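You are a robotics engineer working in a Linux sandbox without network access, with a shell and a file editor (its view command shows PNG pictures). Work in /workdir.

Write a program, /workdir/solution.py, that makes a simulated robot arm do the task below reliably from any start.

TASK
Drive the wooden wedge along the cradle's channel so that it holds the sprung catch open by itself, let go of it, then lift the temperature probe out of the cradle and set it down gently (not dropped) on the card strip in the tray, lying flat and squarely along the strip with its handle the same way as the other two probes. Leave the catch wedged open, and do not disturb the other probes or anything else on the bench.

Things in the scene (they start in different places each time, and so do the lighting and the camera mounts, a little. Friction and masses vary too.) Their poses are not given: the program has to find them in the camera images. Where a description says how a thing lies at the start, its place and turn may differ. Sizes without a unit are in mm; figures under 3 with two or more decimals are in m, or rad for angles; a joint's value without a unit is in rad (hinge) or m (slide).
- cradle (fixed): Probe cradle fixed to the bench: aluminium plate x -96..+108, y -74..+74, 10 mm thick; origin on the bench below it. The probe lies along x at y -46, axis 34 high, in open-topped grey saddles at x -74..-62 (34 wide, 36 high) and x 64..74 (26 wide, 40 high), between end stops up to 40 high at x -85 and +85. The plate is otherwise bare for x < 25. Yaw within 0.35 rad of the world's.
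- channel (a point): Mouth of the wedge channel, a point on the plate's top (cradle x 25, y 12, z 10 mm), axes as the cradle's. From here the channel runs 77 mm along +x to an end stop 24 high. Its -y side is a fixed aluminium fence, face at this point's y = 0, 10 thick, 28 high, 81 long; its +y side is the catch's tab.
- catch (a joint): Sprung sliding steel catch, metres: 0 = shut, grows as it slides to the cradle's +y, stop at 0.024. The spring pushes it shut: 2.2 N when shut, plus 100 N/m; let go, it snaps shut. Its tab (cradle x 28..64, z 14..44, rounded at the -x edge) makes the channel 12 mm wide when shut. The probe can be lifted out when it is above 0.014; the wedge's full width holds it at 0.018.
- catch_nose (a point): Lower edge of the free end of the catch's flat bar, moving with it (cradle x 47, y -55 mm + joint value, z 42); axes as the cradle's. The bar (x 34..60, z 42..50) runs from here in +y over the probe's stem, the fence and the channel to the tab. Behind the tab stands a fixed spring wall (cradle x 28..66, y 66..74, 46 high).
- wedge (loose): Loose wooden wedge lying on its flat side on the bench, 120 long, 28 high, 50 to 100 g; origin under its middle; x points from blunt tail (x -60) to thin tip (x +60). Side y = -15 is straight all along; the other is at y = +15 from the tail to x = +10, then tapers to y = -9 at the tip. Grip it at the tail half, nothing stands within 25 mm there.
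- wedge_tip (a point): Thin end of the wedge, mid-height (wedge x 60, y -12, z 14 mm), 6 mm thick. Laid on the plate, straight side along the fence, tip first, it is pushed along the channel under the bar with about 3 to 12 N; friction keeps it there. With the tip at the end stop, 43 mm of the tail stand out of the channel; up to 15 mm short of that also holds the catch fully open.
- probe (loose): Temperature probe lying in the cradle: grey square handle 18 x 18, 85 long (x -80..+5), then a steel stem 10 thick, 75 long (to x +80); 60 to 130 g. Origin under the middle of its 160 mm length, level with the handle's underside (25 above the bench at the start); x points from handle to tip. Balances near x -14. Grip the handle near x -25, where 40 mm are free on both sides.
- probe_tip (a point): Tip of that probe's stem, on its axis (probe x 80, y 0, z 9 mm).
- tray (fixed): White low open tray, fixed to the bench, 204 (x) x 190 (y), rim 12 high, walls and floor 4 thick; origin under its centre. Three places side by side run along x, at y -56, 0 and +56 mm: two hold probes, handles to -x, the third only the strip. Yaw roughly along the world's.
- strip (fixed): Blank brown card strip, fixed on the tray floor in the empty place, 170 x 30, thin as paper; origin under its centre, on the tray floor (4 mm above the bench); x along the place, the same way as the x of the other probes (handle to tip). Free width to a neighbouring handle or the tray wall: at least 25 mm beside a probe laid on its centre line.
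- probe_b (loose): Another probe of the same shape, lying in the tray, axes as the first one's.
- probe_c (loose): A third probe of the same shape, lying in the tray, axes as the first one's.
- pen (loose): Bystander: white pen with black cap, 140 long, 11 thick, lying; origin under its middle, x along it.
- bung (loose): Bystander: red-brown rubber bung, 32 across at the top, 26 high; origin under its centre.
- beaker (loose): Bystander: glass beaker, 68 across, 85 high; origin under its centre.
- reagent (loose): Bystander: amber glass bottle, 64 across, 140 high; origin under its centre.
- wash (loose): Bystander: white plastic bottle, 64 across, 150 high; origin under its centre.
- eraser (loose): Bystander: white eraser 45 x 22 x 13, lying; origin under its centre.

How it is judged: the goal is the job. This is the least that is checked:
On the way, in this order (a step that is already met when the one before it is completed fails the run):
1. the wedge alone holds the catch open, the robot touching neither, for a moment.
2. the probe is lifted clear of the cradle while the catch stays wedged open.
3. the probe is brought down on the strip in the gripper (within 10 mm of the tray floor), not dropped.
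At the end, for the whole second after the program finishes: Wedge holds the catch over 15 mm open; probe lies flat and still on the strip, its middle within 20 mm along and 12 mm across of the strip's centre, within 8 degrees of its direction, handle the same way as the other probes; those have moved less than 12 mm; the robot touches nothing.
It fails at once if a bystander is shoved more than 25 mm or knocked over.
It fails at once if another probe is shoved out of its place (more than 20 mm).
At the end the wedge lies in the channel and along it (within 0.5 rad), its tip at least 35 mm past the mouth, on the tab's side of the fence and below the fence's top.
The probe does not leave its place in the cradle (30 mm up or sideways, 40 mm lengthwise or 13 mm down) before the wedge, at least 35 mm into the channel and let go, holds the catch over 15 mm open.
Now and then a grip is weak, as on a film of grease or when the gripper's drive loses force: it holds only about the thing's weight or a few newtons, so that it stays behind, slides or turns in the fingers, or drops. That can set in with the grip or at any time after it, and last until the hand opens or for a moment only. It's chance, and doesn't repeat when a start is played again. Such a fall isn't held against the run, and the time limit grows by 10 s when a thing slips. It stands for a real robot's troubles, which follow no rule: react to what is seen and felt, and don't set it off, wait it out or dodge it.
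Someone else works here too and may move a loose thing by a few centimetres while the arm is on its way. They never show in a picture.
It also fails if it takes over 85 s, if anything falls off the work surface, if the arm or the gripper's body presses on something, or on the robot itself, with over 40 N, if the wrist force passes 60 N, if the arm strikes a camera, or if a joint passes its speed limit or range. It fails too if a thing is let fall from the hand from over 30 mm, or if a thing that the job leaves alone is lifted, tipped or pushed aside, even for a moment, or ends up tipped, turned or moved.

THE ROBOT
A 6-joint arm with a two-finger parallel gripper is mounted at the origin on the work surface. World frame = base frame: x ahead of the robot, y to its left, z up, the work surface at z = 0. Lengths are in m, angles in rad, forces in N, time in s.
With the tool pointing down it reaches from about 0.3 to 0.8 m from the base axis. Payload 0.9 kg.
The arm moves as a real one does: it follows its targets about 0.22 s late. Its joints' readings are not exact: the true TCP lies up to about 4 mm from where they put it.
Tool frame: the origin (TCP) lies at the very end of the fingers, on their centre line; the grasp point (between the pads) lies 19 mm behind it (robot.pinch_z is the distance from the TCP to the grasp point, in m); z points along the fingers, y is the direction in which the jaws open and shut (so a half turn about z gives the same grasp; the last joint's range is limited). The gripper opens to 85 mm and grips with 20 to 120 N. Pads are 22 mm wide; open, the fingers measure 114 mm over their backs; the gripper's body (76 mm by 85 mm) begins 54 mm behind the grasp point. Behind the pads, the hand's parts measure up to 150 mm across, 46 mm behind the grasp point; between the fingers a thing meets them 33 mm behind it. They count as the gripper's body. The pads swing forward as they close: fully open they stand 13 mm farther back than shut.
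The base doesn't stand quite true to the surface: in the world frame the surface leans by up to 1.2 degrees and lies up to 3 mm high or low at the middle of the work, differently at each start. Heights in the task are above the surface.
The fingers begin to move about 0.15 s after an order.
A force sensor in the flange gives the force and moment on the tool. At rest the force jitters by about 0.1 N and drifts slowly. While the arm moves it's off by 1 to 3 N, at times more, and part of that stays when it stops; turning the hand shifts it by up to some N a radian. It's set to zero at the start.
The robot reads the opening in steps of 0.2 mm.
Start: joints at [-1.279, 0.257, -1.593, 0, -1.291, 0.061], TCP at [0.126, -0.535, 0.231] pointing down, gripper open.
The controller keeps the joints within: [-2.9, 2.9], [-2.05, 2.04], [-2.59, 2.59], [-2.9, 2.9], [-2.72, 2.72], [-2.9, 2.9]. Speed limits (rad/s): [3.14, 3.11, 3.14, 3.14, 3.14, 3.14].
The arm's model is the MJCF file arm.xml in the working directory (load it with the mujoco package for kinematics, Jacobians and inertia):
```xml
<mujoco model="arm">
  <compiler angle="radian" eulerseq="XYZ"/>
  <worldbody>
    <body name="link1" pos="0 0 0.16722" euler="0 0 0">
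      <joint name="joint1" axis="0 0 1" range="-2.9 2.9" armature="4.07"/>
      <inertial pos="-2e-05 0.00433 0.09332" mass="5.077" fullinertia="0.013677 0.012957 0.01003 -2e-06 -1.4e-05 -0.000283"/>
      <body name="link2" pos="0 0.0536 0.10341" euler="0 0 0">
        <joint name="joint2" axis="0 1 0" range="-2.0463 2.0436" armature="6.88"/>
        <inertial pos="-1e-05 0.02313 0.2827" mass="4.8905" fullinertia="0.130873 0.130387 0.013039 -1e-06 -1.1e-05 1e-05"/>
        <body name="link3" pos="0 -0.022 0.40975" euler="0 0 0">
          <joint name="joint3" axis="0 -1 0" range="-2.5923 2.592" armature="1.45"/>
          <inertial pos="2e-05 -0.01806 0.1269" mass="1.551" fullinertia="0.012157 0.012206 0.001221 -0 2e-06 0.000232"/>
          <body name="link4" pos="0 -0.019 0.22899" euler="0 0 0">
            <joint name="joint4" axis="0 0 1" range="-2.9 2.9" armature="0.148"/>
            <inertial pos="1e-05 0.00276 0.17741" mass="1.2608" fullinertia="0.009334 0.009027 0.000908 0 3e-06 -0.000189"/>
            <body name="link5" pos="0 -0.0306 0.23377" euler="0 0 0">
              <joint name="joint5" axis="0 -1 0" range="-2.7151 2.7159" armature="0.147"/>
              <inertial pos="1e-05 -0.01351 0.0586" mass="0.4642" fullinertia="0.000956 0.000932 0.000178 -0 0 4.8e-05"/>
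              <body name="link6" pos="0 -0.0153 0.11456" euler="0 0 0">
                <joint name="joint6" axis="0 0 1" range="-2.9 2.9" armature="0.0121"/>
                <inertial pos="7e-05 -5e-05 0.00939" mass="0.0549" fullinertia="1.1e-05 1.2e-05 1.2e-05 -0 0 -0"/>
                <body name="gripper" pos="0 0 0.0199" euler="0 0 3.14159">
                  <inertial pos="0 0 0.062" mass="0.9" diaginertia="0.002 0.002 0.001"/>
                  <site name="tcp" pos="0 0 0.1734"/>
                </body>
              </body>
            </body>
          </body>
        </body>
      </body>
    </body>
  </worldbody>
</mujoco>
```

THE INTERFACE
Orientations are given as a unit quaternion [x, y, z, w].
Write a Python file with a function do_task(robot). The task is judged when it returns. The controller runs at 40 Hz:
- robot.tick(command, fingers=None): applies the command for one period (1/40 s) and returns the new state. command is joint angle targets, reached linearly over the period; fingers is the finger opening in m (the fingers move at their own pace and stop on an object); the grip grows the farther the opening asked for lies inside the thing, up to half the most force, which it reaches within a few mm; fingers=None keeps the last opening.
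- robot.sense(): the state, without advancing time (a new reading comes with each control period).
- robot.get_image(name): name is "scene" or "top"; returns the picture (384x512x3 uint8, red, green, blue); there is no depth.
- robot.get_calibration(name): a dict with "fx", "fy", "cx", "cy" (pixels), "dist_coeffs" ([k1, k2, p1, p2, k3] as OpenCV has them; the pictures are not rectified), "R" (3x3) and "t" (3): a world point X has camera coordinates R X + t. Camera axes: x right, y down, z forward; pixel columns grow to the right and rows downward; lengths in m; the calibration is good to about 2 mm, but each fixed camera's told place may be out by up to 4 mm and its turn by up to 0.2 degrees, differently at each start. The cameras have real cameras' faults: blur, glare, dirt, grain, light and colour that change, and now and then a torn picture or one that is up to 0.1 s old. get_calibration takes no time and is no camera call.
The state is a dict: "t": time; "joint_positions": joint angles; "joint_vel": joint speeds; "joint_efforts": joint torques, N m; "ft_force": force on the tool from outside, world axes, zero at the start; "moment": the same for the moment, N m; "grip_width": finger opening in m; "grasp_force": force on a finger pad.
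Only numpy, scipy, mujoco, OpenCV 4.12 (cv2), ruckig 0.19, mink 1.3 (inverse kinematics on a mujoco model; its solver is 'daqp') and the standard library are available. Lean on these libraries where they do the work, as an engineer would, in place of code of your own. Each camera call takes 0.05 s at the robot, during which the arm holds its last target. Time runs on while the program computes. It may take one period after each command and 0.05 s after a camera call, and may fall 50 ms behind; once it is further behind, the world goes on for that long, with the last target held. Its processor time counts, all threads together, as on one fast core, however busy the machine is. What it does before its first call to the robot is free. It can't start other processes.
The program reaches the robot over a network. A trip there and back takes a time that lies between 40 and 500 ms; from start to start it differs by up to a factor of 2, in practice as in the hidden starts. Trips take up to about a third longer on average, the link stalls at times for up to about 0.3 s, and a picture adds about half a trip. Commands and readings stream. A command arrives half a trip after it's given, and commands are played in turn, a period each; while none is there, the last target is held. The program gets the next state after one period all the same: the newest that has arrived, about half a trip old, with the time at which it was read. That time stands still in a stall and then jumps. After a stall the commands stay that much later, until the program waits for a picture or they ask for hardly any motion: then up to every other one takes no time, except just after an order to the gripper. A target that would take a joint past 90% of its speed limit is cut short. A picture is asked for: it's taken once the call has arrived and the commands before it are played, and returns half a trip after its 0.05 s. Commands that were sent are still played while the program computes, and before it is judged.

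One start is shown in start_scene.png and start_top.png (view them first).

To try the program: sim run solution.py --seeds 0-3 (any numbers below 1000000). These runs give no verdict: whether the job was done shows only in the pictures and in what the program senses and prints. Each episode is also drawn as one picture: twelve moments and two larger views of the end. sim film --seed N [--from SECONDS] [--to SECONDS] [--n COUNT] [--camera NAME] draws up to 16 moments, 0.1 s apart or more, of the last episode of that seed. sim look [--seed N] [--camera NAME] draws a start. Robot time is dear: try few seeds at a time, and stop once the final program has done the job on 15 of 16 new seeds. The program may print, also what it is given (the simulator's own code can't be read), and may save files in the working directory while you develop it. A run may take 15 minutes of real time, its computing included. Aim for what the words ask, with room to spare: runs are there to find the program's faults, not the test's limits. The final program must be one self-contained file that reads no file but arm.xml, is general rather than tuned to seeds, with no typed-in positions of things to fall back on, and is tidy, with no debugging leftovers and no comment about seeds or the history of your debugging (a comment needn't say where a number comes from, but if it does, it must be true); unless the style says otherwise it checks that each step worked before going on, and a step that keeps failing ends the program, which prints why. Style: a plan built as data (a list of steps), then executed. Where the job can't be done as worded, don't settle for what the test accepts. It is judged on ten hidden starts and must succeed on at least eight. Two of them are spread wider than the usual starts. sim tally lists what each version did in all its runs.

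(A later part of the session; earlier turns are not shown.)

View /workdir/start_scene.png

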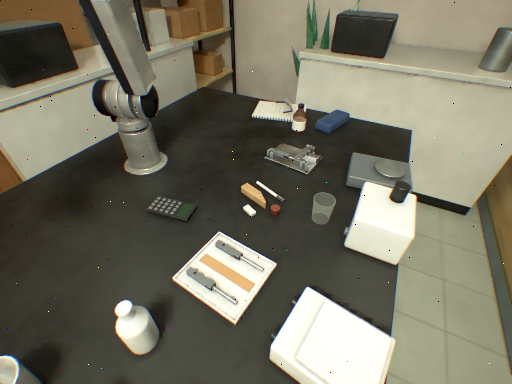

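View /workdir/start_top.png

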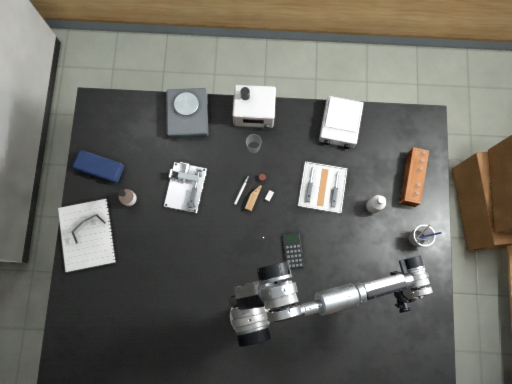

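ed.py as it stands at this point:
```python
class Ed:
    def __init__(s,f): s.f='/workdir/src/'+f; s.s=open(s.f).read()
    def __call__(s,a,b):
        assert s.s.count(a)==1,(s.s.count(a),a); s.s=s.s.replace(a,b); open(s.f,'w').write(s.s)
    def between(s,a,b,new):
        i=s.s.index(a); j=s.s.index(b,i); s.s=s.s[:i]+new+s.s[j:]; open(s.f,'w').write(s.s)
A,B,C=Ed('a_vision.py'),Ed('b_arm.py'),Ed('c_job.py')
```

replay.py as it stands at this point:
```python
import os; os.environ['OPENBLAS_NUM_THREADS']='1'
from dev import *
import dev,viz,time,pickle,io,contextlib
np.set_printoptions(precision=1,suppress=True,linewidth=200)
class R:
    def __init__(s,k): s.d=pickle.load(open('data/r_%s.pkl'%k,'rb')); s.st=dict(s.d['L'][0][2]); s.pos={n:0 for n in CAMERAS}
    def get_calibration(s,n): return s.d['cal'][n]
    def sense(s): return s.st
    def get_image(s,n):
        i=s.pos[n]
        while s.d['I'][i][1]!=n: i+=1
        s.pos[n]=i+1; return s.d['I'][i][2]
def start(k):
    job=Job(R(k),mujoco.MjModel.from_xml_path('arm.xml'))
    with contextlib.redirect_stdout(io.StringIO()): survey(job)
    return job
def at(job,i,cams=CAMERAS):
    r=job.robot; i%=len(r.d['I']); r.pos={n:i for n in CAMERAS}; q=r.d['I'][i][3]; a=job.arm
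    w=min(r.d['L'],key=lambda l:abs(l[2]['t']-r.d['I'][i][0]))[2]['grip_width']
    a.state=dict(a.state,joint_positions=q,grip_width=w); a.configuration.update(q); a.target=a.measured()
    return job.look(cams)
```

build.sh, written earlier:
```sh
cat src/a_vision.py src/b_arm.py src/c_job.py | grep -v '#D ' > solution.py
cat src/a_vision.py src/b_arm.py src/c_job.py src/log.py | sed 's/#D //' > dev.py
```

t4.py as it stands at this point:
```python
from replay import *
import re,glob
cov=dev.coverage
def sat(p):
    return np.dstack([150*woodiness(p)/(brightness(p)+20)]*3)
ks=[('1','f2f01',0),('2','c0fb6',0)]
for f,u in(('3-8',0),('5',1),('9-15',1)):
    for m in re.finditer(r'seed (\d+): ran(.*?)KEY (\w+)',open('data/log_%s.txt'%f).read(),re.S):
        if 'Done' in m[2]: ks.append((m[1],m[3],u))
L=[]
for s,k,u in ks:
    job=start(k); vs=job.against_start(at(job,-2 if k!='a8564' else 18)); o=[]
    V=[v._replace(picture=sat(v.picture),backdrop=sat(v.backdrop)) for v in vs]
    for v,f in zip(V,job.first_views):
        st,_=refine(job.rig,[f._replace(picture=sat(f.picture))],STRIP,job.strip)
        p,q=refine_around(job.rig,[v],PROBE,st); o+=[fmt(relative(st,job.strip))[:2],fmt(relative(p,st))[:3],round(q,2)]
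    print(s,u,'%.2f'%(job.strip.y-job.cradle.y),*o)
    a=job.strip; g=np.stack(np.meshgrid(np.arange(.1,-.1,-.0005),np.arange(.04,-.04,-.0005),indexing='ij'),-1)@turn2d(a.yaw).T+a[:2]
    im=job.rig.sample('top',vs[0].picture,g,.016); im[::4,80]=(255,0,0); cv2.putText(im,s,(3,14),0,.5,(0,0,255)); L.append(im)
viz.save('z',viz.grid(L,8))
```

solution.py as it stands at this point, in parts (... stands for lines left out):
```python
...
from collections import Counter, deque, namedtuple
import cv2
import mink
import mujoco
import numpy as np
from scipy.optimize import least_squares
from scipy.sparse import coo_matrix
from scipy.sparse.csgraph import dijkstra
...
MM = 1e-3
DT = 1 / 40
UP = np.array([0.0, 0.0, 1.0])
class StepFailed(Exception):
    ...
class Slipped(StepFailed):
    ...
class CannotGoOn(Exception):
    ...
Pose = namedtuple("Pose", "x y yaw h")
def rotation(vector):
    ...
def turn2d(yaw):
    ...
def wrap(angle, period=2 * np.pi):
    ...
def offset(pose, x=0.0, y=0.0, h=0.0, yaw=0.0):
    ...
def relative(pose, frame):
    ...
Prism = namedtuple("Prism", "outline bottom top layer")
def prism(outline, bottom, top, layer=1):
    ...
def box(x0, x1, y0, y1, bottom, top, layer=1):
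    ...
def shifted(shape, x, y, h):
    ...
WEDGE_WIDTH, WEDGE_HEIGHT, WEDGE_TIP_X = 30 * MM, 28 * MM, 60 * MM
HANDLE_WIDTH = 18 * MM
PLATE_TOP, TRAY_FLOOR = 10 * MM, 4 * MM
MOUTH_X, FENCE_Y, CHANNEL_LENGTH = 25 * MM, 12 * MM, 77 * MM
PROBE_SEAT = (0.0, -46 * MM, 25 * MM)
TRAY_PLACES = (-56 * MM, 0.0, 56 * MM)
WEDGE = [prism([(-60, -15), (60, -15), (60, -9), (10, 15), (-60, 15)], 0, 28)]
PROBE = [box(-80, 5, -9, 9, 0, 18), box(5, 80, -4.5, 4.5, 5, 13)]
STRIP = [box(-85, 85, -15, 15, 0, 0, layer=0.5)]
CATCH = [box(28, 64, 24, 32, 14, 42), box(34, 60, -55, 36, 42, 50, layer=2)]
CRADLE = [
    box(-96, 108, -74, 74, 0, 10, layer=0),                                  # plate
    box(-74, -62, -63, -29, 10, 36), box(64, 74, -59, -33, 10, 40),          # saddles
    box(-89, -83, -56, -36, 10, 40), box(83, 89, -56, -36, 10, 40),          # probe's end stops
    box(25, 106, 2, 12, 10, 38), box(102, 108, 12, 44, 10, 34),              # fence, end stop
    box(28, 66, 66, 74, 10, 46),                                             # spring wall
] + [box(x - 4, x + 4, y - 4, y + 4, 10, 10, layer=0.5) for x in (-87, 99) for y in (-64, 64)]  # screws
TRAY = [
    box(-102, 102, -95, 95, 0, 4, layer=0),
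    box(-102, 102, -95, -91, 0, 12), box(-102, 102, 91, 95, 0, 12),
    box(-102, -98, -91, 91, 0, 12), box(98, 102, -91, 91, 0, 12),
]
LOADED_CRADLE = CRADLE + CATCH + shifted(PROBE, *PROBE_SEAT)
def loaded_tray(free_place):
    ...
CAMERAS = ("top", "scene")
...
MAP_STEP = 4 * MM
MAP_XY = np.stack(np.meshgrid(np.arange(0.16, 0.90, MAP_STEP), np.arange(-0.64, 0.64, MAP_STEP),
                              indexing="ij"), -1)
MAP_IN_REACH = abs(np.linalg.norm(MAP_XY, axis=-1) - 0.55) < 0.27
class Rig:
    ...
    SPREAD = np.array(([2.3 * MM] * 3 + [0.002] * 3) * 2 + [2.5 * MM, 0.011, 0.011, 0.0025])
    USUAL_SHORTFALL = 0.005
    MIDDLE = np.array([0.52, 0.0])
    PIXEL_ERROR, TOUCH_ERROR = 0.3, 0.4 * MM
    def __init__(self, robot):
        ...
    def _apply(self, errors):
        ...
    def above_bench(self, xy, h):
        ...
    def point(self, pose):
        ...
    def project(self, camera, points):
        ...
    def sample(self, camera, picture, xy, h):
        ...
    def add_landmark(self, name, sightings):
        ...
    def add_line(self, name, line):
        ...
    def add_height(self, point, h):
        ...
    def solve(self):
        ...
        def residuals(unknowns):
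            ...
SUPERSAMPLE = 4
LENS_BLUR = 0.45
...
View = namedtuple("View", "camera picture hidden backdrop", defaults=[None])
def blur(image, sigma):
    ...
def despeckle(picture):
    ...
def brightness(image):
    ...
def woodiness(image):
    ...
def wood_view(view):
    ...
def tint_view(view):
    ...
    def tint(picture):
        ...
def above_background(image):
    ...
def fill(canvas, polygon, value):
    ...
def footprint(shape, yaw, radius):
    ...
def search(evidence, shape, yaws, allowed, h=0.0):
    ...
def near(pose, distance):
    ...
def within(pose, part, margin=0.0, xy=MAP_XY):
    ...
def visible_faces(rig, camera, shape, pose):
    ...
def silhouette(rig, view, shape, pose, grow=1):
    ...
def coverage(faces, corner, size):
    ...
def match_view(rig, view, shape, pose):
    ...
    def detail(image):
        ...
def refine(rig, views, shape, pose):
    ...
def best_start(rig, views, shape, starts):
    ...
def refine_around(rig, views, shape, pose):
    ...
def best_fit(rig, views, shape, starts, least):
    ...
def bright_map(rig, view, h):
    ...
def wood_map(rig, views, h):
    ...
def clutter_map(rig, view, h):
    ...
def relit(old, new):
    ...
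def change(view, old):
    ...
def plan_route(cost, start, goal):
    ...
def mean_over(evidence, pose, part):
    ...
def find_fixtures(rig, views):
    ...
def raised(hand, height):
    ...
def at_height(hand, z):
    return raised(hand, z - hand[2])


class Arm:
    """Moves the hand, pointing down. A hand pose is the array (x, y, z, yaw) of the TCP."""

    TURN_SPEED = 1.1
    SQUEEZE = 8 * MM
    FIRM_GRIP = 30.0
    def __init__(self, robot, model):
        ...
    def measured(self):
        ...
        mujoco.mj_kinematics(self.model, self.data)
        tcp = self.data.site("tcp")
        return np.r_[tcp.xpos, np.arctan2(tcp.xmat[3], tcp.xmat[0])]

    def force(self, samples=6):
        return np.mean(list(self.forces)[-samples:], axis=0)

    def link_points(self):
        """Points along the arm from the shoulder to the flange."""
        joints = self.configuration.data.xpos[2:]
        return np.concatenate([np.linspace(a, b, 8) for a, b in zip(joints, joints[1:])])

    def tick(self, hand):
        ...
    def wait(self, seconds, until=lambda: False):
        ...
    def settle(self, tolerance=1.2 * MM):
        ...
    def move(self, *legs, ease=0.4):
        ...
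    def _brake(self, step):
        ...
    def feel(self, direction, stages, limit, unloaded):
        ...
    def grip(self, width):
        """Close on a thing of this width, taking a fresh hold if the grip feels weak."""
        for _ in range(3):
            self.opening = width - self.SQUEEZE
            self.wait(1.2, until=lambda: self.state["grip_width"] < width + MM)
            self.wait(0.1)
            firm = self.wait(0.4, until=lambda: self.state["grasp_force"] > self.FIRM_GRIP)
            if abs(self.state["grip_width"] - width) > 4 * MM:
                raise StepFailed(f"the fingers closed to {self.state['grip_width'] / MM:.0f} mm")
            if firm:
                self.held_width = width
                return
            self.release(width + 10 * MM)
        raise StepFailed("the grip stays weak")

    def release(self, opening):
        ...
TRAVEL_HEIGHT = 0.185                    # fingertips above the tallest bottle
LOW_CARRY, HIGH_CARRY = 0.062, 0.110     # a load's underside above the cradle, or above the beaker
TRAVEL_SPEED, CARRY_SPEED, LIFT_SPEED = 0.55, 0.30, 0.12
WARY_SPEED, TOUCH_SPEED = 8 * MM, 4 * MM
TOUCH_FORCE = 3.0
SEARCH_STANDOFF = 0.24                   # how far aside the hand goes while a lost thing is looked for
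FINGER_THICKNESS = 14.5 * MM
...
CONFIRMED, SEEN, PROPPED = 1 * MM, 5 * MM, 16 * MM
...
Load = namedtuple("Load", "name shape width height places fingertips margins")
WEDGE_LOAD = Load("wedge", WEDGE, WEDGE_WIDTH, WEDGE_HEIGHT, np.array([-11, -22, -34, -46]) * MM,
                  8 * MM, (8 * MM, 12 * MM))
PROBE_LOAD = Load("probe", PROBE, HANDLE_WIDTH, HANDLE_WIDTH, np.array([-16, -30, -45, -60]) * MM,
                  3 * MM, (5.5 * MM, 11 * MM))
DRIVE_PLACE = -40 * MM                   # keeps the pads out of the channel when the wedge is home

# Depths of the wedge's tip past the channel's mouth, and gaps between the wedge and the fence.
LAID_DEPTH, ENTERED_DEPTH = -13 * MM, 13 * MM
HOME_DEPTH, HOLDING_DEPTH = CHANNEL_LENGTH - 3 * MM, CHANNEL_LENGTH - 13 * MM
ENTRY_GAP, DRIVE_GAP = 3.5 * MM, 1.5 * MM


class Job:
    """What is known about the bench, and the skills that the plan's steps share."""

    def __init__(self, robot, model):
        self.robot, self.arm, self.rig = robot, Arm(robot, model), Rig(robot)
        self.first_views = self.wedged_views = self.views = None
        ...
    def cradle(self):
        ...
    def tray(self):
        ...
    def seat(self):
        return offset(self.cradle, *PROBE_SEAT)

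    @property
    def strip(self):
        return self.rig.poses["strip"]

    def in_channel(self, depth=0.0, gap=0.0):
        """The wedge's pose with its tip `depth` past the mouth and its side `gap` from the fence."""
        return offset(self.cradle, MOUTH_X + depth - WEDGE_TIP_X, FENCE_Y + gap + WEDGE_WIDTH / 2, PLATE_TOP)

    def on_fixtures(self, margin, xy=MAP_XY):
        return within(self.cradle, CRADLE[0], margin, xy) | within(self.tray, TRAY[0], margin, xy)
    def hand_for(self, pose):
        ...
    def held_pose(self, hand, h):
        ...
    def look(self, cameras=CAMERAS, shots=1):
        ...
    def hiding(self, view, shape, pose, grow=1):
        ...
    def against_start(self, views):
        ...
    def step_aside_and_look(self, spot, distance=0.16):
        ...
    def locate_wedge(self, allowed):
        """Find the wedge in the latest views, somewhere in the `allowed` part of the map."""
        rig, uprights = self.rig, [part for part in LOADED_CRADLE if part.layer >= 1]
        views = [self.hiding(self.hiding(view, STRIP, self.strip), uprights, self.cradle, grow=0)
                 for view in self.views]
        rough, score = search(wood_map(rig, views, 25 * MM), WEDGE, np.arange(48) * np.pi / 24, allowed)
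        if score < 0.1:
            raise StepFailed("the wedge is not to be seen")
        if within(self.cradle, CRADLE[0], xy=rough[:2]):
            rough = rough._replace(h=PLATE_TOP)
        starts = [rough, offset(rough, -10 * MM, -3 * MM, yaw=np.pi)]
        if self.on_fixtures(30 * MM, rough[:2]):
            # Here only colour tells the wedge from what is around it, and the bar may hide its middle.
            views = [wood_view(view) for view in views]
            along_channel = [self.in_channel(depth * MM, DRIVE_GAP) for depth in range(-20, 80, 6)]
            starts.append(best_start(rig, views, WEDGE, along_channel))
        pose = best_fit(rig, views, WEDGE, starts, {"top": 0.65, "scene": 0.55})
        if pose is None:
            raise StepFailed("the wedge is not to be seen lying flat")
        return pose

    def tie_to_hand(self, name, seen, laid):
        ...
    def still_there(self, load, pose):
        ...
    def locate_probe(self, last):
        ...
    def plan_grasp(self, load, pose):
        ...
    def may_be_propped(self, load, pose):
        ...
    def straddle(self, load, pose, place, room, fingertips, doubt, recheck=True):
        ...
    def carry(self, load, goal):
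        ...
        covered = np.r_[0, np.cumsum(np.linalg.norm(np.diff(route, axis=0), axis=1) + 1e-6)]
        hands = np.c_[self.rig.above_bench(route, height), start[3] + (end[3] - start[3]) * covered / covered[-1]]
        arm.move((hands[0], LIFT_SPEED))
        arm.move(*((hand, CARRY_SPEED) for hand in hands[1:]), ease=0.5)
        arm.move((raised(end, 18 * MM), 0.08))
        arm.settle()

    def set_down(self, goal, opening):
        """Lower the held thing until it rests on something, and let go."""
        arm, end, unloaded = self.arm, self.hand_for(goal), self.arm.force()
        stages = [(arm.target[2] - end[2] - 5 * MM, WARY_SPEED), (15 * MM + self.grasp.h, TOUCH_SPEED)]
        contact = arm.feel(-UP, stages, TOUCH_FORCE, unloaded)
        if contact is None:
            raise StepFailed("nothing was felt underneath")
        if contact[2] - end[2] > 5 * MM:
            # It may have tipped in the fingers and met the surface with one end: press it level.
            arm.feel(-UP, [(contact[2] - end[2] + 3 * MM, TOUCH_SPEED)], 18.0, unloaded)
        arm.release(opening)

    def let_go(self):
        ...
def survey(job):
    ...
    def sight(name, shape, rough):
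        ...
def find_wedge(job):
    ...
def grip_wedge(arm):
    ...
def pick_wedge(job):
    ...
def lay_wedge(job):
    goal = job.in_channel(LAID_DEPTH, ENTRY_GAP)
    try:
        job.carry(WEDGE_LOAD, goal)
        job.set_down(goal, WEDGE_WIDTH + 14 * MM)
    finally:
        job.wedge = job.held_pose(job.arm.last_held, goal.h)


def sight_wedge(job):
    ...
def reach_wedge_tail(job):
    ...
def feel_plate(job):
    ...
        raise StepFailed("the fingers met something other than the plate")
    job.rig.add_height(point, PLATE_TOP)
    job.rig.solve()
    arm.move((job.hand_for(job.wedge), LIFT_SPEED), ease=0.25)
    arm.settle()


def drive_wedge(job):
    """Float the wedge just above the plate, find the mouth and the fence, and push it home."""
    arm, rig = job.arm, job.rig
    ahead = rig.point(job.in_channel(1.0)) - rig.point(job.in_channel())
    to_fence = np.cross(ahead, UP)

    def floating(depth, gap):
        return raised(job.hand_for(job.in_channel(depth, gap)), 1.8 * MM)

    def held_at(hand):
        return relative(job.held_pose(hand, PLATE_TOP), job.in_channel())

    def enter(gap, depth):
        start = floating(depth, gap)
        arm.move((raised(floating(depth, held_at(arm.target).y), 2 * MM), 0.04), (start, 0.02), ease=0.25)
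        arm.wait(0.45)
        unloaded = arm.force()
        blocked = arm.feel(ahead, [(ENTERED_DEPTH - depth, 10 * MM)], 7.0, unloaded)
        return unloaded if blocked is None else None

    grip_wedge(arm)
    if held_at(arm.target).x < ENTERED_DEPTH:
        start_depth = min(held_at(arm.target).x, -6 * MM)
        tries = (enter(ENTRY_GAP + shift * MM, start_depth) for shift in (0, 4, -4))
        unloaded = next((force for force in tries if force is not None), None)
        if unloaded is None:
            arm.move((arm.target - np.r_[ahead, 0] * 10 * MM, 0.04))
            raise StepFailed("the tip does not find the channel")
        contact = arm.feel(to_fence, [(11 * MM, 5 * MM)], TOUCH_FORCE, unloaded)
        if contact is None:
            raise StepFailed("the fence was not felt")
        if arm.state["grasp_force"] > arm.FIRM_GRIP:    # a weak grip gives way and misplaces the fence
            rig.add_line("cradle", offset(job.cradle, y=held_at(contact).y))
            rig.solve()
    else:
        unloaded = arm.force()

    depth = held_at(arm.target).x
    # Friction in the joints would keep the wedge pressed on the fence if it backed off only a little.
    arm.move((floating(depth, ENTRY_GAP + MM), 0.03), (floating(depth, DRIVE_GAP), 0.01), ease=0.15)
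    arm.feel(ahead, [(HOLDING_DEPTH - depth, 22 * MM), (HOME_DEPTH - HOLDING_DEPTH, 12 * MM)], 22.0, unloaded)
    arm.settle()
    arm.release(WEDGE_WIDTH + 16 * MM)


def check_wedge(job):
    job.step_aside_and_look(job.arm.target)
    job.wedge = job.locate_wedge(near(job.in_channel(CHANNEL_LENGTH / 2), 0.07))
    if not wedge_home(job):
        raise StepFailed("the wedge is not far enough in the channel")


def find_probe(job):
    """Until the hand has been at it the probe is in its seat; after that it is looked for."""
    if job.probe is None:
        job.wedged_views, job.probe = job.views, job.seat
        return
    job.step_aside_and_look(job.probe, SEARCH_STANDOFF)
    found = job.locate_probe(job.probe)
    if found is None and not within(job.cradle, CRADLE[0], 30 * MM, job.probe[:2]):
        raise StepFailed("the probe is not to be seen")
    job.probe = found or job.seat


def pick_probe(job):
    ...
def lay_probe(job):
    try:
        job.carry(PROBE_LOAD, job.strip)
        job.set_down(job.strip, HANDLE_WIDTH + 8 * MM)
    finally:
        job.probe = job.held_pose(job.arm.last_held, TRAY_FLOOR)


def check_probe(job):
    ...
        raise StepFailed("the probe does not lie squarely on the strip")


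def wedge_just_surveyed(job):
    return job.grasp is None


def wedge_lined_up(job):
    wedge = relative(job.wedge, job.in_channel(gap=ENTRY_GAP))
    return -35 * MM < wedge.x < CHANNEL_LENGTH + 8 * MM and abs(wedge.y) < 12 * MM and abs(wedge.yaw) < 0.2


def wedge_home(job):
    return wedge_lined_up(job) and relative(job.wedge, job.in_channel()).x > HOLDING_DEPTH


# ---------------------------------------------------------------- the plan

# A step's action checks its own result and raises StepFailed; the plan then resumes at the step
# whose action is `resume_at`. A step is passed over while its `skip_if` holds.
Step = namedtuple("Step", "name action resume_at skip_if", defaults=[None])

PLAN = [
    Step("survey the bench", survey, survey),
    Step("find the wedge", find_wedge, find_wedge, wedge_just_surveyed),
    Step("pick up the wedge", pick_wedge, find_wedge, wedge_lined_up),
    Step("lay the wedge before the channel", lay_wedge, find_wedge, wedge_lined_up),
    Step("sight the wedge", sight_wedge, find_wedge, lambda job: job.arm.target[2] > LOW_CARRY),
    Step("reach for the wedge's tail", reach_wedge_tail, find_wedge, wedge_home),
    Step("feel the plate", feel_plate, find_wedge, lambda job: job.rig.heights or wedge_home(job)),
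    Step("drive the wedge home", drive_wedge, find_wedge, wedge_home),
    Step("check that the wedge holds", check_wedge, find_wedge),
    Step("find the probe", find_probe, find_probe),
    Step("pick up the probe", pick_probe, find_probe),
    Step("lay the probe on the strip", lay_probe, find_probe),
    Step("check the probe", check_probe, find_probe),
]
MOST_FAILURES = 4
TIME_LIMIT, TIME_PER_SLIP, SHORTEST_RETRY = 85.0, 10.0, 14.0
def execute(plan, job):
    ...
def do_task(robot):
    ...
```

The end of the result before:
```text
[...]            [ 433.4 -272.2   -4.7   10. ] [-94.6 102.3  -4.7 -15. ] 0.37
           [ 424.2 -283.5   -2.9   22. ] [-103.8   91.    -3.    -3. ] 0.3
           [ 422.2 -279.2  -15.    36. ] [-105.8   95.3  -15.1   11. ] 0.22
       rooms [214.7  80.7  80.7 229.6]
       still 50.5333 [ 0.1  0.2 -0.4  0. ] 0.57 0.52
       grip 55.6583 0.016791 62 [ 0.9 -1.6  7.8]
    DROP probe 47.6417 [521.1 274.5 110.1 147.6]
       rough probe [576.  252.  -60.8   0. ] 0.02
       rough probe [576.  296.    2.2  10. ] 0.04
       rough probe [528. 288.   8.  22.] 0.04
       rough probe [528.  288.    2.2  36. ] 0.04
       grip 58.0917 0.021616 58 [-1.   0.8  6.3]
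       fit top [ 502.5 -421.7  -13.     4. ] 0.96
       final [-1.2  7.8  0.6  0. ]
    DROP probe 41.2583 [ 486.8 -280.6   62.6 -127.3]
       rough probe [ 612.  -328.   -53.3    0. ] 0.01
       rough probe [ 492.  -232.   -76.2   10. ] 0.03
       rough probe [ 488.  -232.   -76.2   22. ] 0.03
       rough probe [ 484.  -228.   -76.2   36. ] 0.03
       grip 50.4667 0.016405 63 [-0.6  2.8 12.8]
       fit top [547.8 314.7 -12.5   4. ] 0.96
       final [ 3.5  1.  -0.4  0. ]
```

```bash
cd /workdir; python - <<'E'
from ed import *
B("FIRM_GRIP = 30.0","FIRM_GRIP = 45.0")
B('''    def link_points''','''    def firm(self):
        return self.state["grasp_force"] > self.FIRM_GRIP

    def link_points''')
B('''until=lambda: self.state["grasp_force"] > self.FIRM_GRIP)''','until=self.firm)')
C("def set_down(self, goal, opening)","def set_down(self, goal, open_by)")
C("        arm.release(opening)\n",'''        arm.release(arm.state["grip_width"] + open_by)\n''')
C("set_down(goal, WEDGE_WIDTH + 14 * MM)","set_down(goal, open_by=15 * MM)")
C("set_down(job.strip, HANDLE_WIDTH + 8 * MM)","set_down(job.strip, open_by=10 * MM)")
C.between("def drive_wedge","def check_wedge",'''def floating(job, depth, gap):
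    """The hand pose that holds the wedge clear of the plate below and the bar above."""
    return raised(job.hand_for(job.in_channel(depth, gap)), FLOAT_HEIGHT)


def wedge_in_hand(job, hand):
    """The depth and gap of the held wedge at a hand pose."""
    return relative(job.held_pose(hand, PLATE_TOP), job.in_channel())[:2]


def float_wedge(job, depth, gap):
    """Lift the wedge free, bring it down to floating height, and return the unloaded force reading."""
    _, present_gap = wedge_in_hand(job, job.arm.target)
    job.arm.move((raised(floating(job, depth, present_gap), 2 * MM), 0.04),
                 (floating(job, depth, gap), 0.02), ease=0.25)
    job.arm.wait(0.45)
    return job.arm.force()


def renew_weak_grip(job):
    arm = job.arm
    if not arm.firm():
        depth, gap = wedge_in_hand(job, arm.target)
        arm.tick(raised(arm.target, -FLOAT_HEIGHT))
        arm.release(WEDGE_WIDTH + 12 * MM)
        grip_wedge(arm)
        float_wedge(job, depth, gap)


def enter_channel(job):
    """Grip the wedge, bring its tip into the channel, and feel where the fence is."""
    arm = job.arm
    grip_wedge(arm)
    depth, _ = wedge_in_hand(job, arm.target)
    if depth > ENTERED_DEPTH - 4 * MM:
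        float_wedge(job, depth, DRIVE_GAP)
        return
    depth = min(depth, -6 * MM)
    for gap in ENTRY_GAP + np.array([0, 4, -4]) * MM:
        unloaded = float_wedge(job, depth, gap)
        if arm.feel(job.along_channel, [(ENTERED_DEPTH - depth, 10 * MM)], 7.0, unloaded) is None:
            break
        #D print('   blocked at fence', gap)
    else:
        float_wedge(job, depth, ENTRY_GAP)
        raise StepFailed("the tip does not find the channel")

    renew_weak_grip(job)
    contact = arm.feel(np.cross(job.along_channel, UP), [(9 * MM, 5 * MM)], TOUCH_FORCE, unloaded)
    if arm.firm():    # a weak grip gives way and would misplace the fence
        if contact is None:
            raise StepFailed("the fence was not felt")
        _, gap = wedge_in_hand(job, contact)
        #D print('   fence', arm.state['t'], round(gap*1e3,1))
        job.rig.add_line("cradle", offset(job.cradle, y=gap))
        job.rig.solve()
    # Backing off only as far as the driving gap can leave the wedge pressed on the fence.
    depth, _ = wedge_in_hand(job, arm.target)
    arm.move((floating(job, depth, ENTRY_GAP + MM), 0.03), (floating(job, depth, DRIVE_GAP), 0.01), ease=0.15)


def drive_wedge(job):
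    arm = job.arm
    renew_weak_grip(job)
    arm.wait(0.15)
    depth, _ = wedge_in_hand(job, arm.target)
    stages = [(HOLDING_DEPTH - depth, 22 * MM), (HOME_DEPTH - max(depth, HOLDING_DEPTH), 12 * MM)]
    arm.feel(job.along_channel, stages, 20.0, arm.force(3))
    arm.settle()
    depth, _ = wedge_in_hand(job, arm.measured())
    #D print('   driven', arm.state['t'], round(depth*1e3,1), arm.force())
    arm.release(WEDGE_WIDTH + 16 * MM)
    if depth < HOLDING_DEPTH:
        raise StepFailed("the wedge jammed")


''')
C("ENTRY_GAP, DRIVE_GAP = 3.5 * MM, 1.5 * MM\n","ENTRY_GAP, DRIVE_GAP = 3.5 * MM, 1.5 * MM\nFLOAT_HEIGHT = 1.8 * MM\n")
C('''    def in_channel''','''    @property
    def along_channel(self):
        return self.rig.point(offset(self.cradle, x=1.0)) - self.rig.point(self.cradle)

    def in_channel''')
C('''            along_channel = [self''','''            in_channel = [self'''); C("WEDGE, along_channel))","WEDGE, in_channel))")
C.between("def check_wedge","def find_probe",'''def see_wedge_home(job):
    job.wedge = job.locate_wedge(near(job.in_channel(CHANNEL_LENGTH / 2), 0.07))
    if not wedge_home(job):
        raise StepFailed("the wedge is not far enough in the channel")


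def check_wedge(job):
    job.step_aside_and_look(job.arm.target)
    see_wedge_home(job)


def recheck_wedge(job):
    job.views = job.look()
    see_wedge_home(job)


''')
C('''def wedge_lined_up''','''def wedge_not_just_laid(job):
    return job.arm.target[2] > LOW_CARRY


def plate_not_needed(job):
    return bool(job.rig.heights) or wedge_home(job)


def wedge_lined_up''')
C("lambda job: job.arm.target[2] > LOW_CARRY)","wedge_not_just_laid)")
C("lambda job: job.rig.heights or wedge_home(job))","plate_not_needed)")
C('''    Step("drive the wedge home"''','''    Step("enter the channel", enter_channel, find_wedge, wedge_home),
    Step("drive the wedge home"''')
C('''check_probe, find_probe),
''','''check_probe, find_probe),
    Step("check that the wedge still holds", recheck_wedge, recheck_wedge),
''')
E
sh build.sh; python - <<'E'
from replay import *
for k in('c9202','91e65','40197','cbd66','b9a48'):
  job=start(k); look=job.look; res=[]
  for before,i,pose in((job.first_views,6,job.wedge),(at(job,7),9,job.in_channel(-.013,.0035))):
    job.look=look; now,=at(job,i,['scene']); job.views=before; r=''
    for dx,dy in[(0,0)]+[(d*np.cos(a),d*np.sin(a)) for d in(.012,.025,.045) for a in np.arange(8)*np.pi/4]:
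        s=job.rig.project('scene',job.rig.point(offset(pose,dx,dy)))-job.rig.project('scene',job.rig.point(pose))
        job.look=lambda c:[now._replace(picture=cv2.warpAffine(now.picture,np.c_[np.eye(2),s],(512,384)))]
        with contextlib.redirect_stdout(io.StringIO()): r+='S' if job.still_there(WEDGE_LOAD,pose) else '.'
    res.append(r)
  print(k,res)
E
(cat dev.py; echo "PLAN=PLAN[:1]") > devsurvey.py; sim run devsurvey.py --seeds 100-139 > data/survey.txt; grep -cE "Done" data/survey.txt; grep -E "could not|Error" data/survey.txt; for n in cradle tray "wedge \["; do grep -E "^ +$n" data/survey.txt | awk '{print $NF}' | sort -n | head -5 | xargs; done;  grep "fit " data/survey.txt | awk '{print $2,$NF}' | sort -k2 -n | head -6
```

```text
c9202 ['S........................', 'S........................']
91e65 ['S........................', 'S........................']
40197 ['S........................', 'S........................']
cbd66 ['S........................', 'S........................']
b9a48 ['S........................', 'S........................']
40
0.48 0.53 0.54 0.57 0.59
0.56 0.61 0.64 0.65 0.66
0.36 0.61 0.64 0.64 0.66
top 0.64
top 0.7
top 0.72
top 0.72
top 0.74
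top 0.75
```

```bash
cd /workdir; python - <<'E'
from replay import *
import re
L=[]
for m in re.finditer(r'seed (\d+): ran(.*?)KEY (\w+)',open('data/survey.txt').read(),re.S):
    job=start(m[3]); rig=job.rig
    if re.search(r'fit scene|0\.36\n|fit top.*0\.(6|7)\d\n',m[2]): print(m[1],m[2].split('bench')[1])
    im=rig.sample('top',job.views[0].picture,MAP_XY,.01); im[job.tall]=(255,0,255)
    im=cv2.resize(im,None,fx=1.5,fy=1.5).clip(0,255).astype(np.uint8)
    for sh,p in((CRADLE[:1]+CATCH,job.cradle),(STRIP,job.strip),(WEDGE,job.wedge),(TRAY[:1],job.tray)):
        for part in sh: cv2.polylines(im,[np.round((((part.outline@turn2d(p.yaw).T+p[:2])-MAP_XY[0,0])/MAP_STEP)[:,::-1]*1.5+.25).astype(np.int32)],True,(255,0,0))
    im=im[::-1,::-1][25:235,40:440].copy(); cv2.putText(im,m[1],(3,200),0,.5,(0,255,0)); L.append(im)
viz.save('z',viz.grid(L,5))
E
```

View /workdir/pics/z.png

```text
Traceback (most recent call last):
  File "<stdin>", line 5, in <module>
  File "/workdir/replay.py", line 14, in start
    job=Job(R(k),mujoco.MjModel.from_xml_path('arm.xml'))
            ~^^^
  File "/workdir/replay.py", line 6, in __init__
    def __init__(s,k): s.d=pickle.load(open('data/r_%s.pkl'%k,'rb')); s.st=dict(s.d['L'][0][2]); s.pos={n:0 for n in CAMERAS}
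                                                                                ~~~~~~~~^^^
IndexError: list index out of range
```

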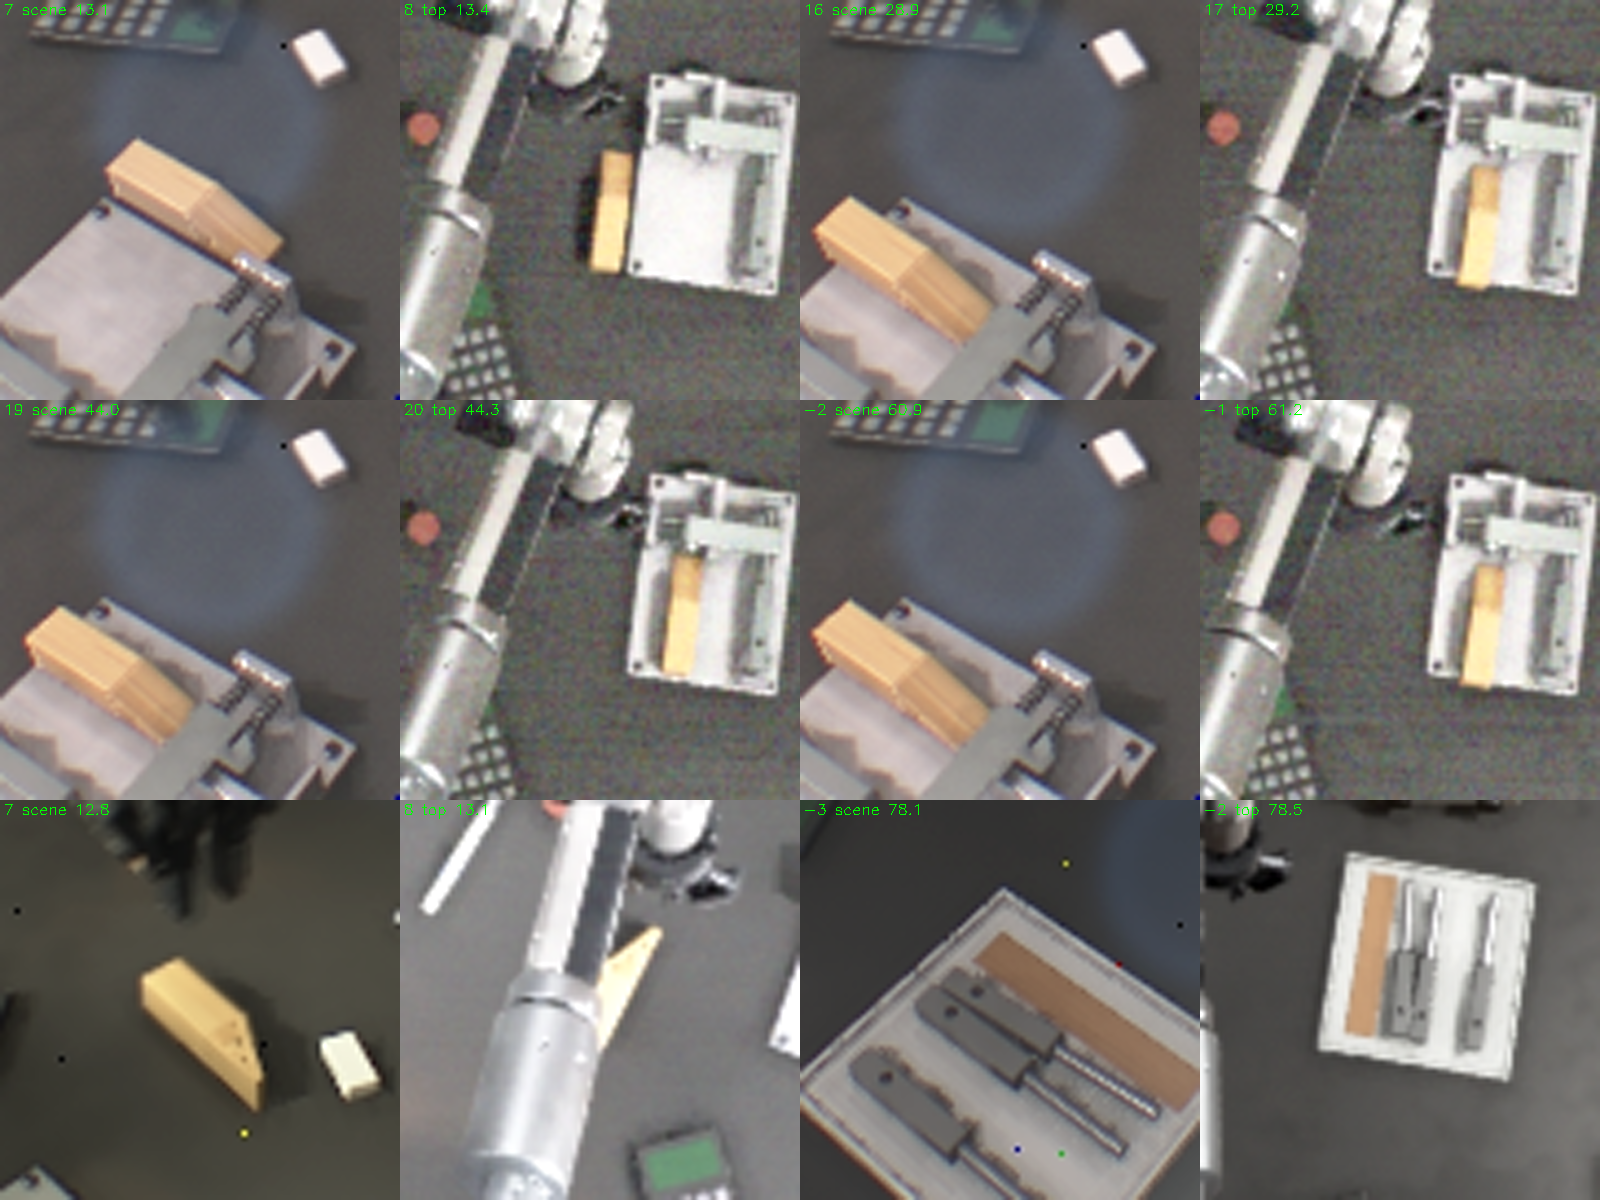

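```bash
cd /workdir; sed -i "s/s.st=dict(s.d\['L'\]\[0\]\[2\])/s.st=dict(viz.load(0)['s'])/" replay.py; python - <<'E'
from replay import *
import re
L=[]
for m in re.finditer(r'seed (\d+): ran(.*?)KEY (\w+)',open('data/survey.txt').read(),re.S):
    job=start(m[3]); rig=job.rig
    if re.search(r'fit scene|0\.36\n|fit top.* 0\. \] 0\.(6|7)\d\n',m[2]): print(m[1],m[2].split('bench')[1])
    im=rig.sample('top',job.views[0].picture,MAP_XY,.01); im[job.tall]=(255,0,255)
    im=cv2.resize(im,None,fx=1.5,fy=1.5).clip(0,255).astype(np.uint8)
    for sh,p in((CRADLE[:1]+CATCH,job.cradle),(STRIP,job.strip),(WEDGE,job.wedge),(TRAY[:1],job.tray)):
        for part in sh: cv2.polylines(im,[np.round((((part.outline@turn2d(p.yaw).T+p[:2])-MAP_XY[0,0])/MAP_STEP)[:,::-1]*1.5+.25).astype(np.int32)],True,(255,0,0))
    dd=[np.linalg.norm(MAP_XY[job.tall]-offset(p,-.014)[:2],axis=1).min()*1e3 for p in(job.wedge,job.seat,job.strip)]
    if min(dd)<110: print(m[1],'tall near',np.array(dd))
    im=im[::-1,::-1][25:235,40:440].copy(); cv2.putText(im,m[1],(3,200),0,.5,(0,255,0)); L.append(im)
viz.save('z',viz.grid(L,5))
E
```

View /workdir/pics/z.png

```text
109 tall near [ 87.4 114.7  97.5]
110 tall near [195.5 244.5 103.3]
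122 tall near [ 75.8 258.9 182.2]
124 
       cradle [ 500.6 -365.5   10.     0. ] [-2.3  5.6 -0.3  0. ] 0.6
       tray [491.5 401.7   3.5   0. ] [-9.3 17.6 -0.4  0. ] 0.83
       fit top [486.  457.6   3.4   4. ] 0.81
       fit top [581.9  85.5  -2.9   0. ] 0.97
       wedge in channel [195.3 398.8 -12.9 -10. ] 0.5
       wedge [582.   85.5  -2.9   0. ] [-1.2  0.3  0.3  0. ] 0.36
    Done: the catch is wedged open and the probe lies on the strip.
    
124 tall near [164.6  63.6  99.5]
129 tall near [204.7  73.7 275.2]
131 tall near [171.5 267.   91.1]
```

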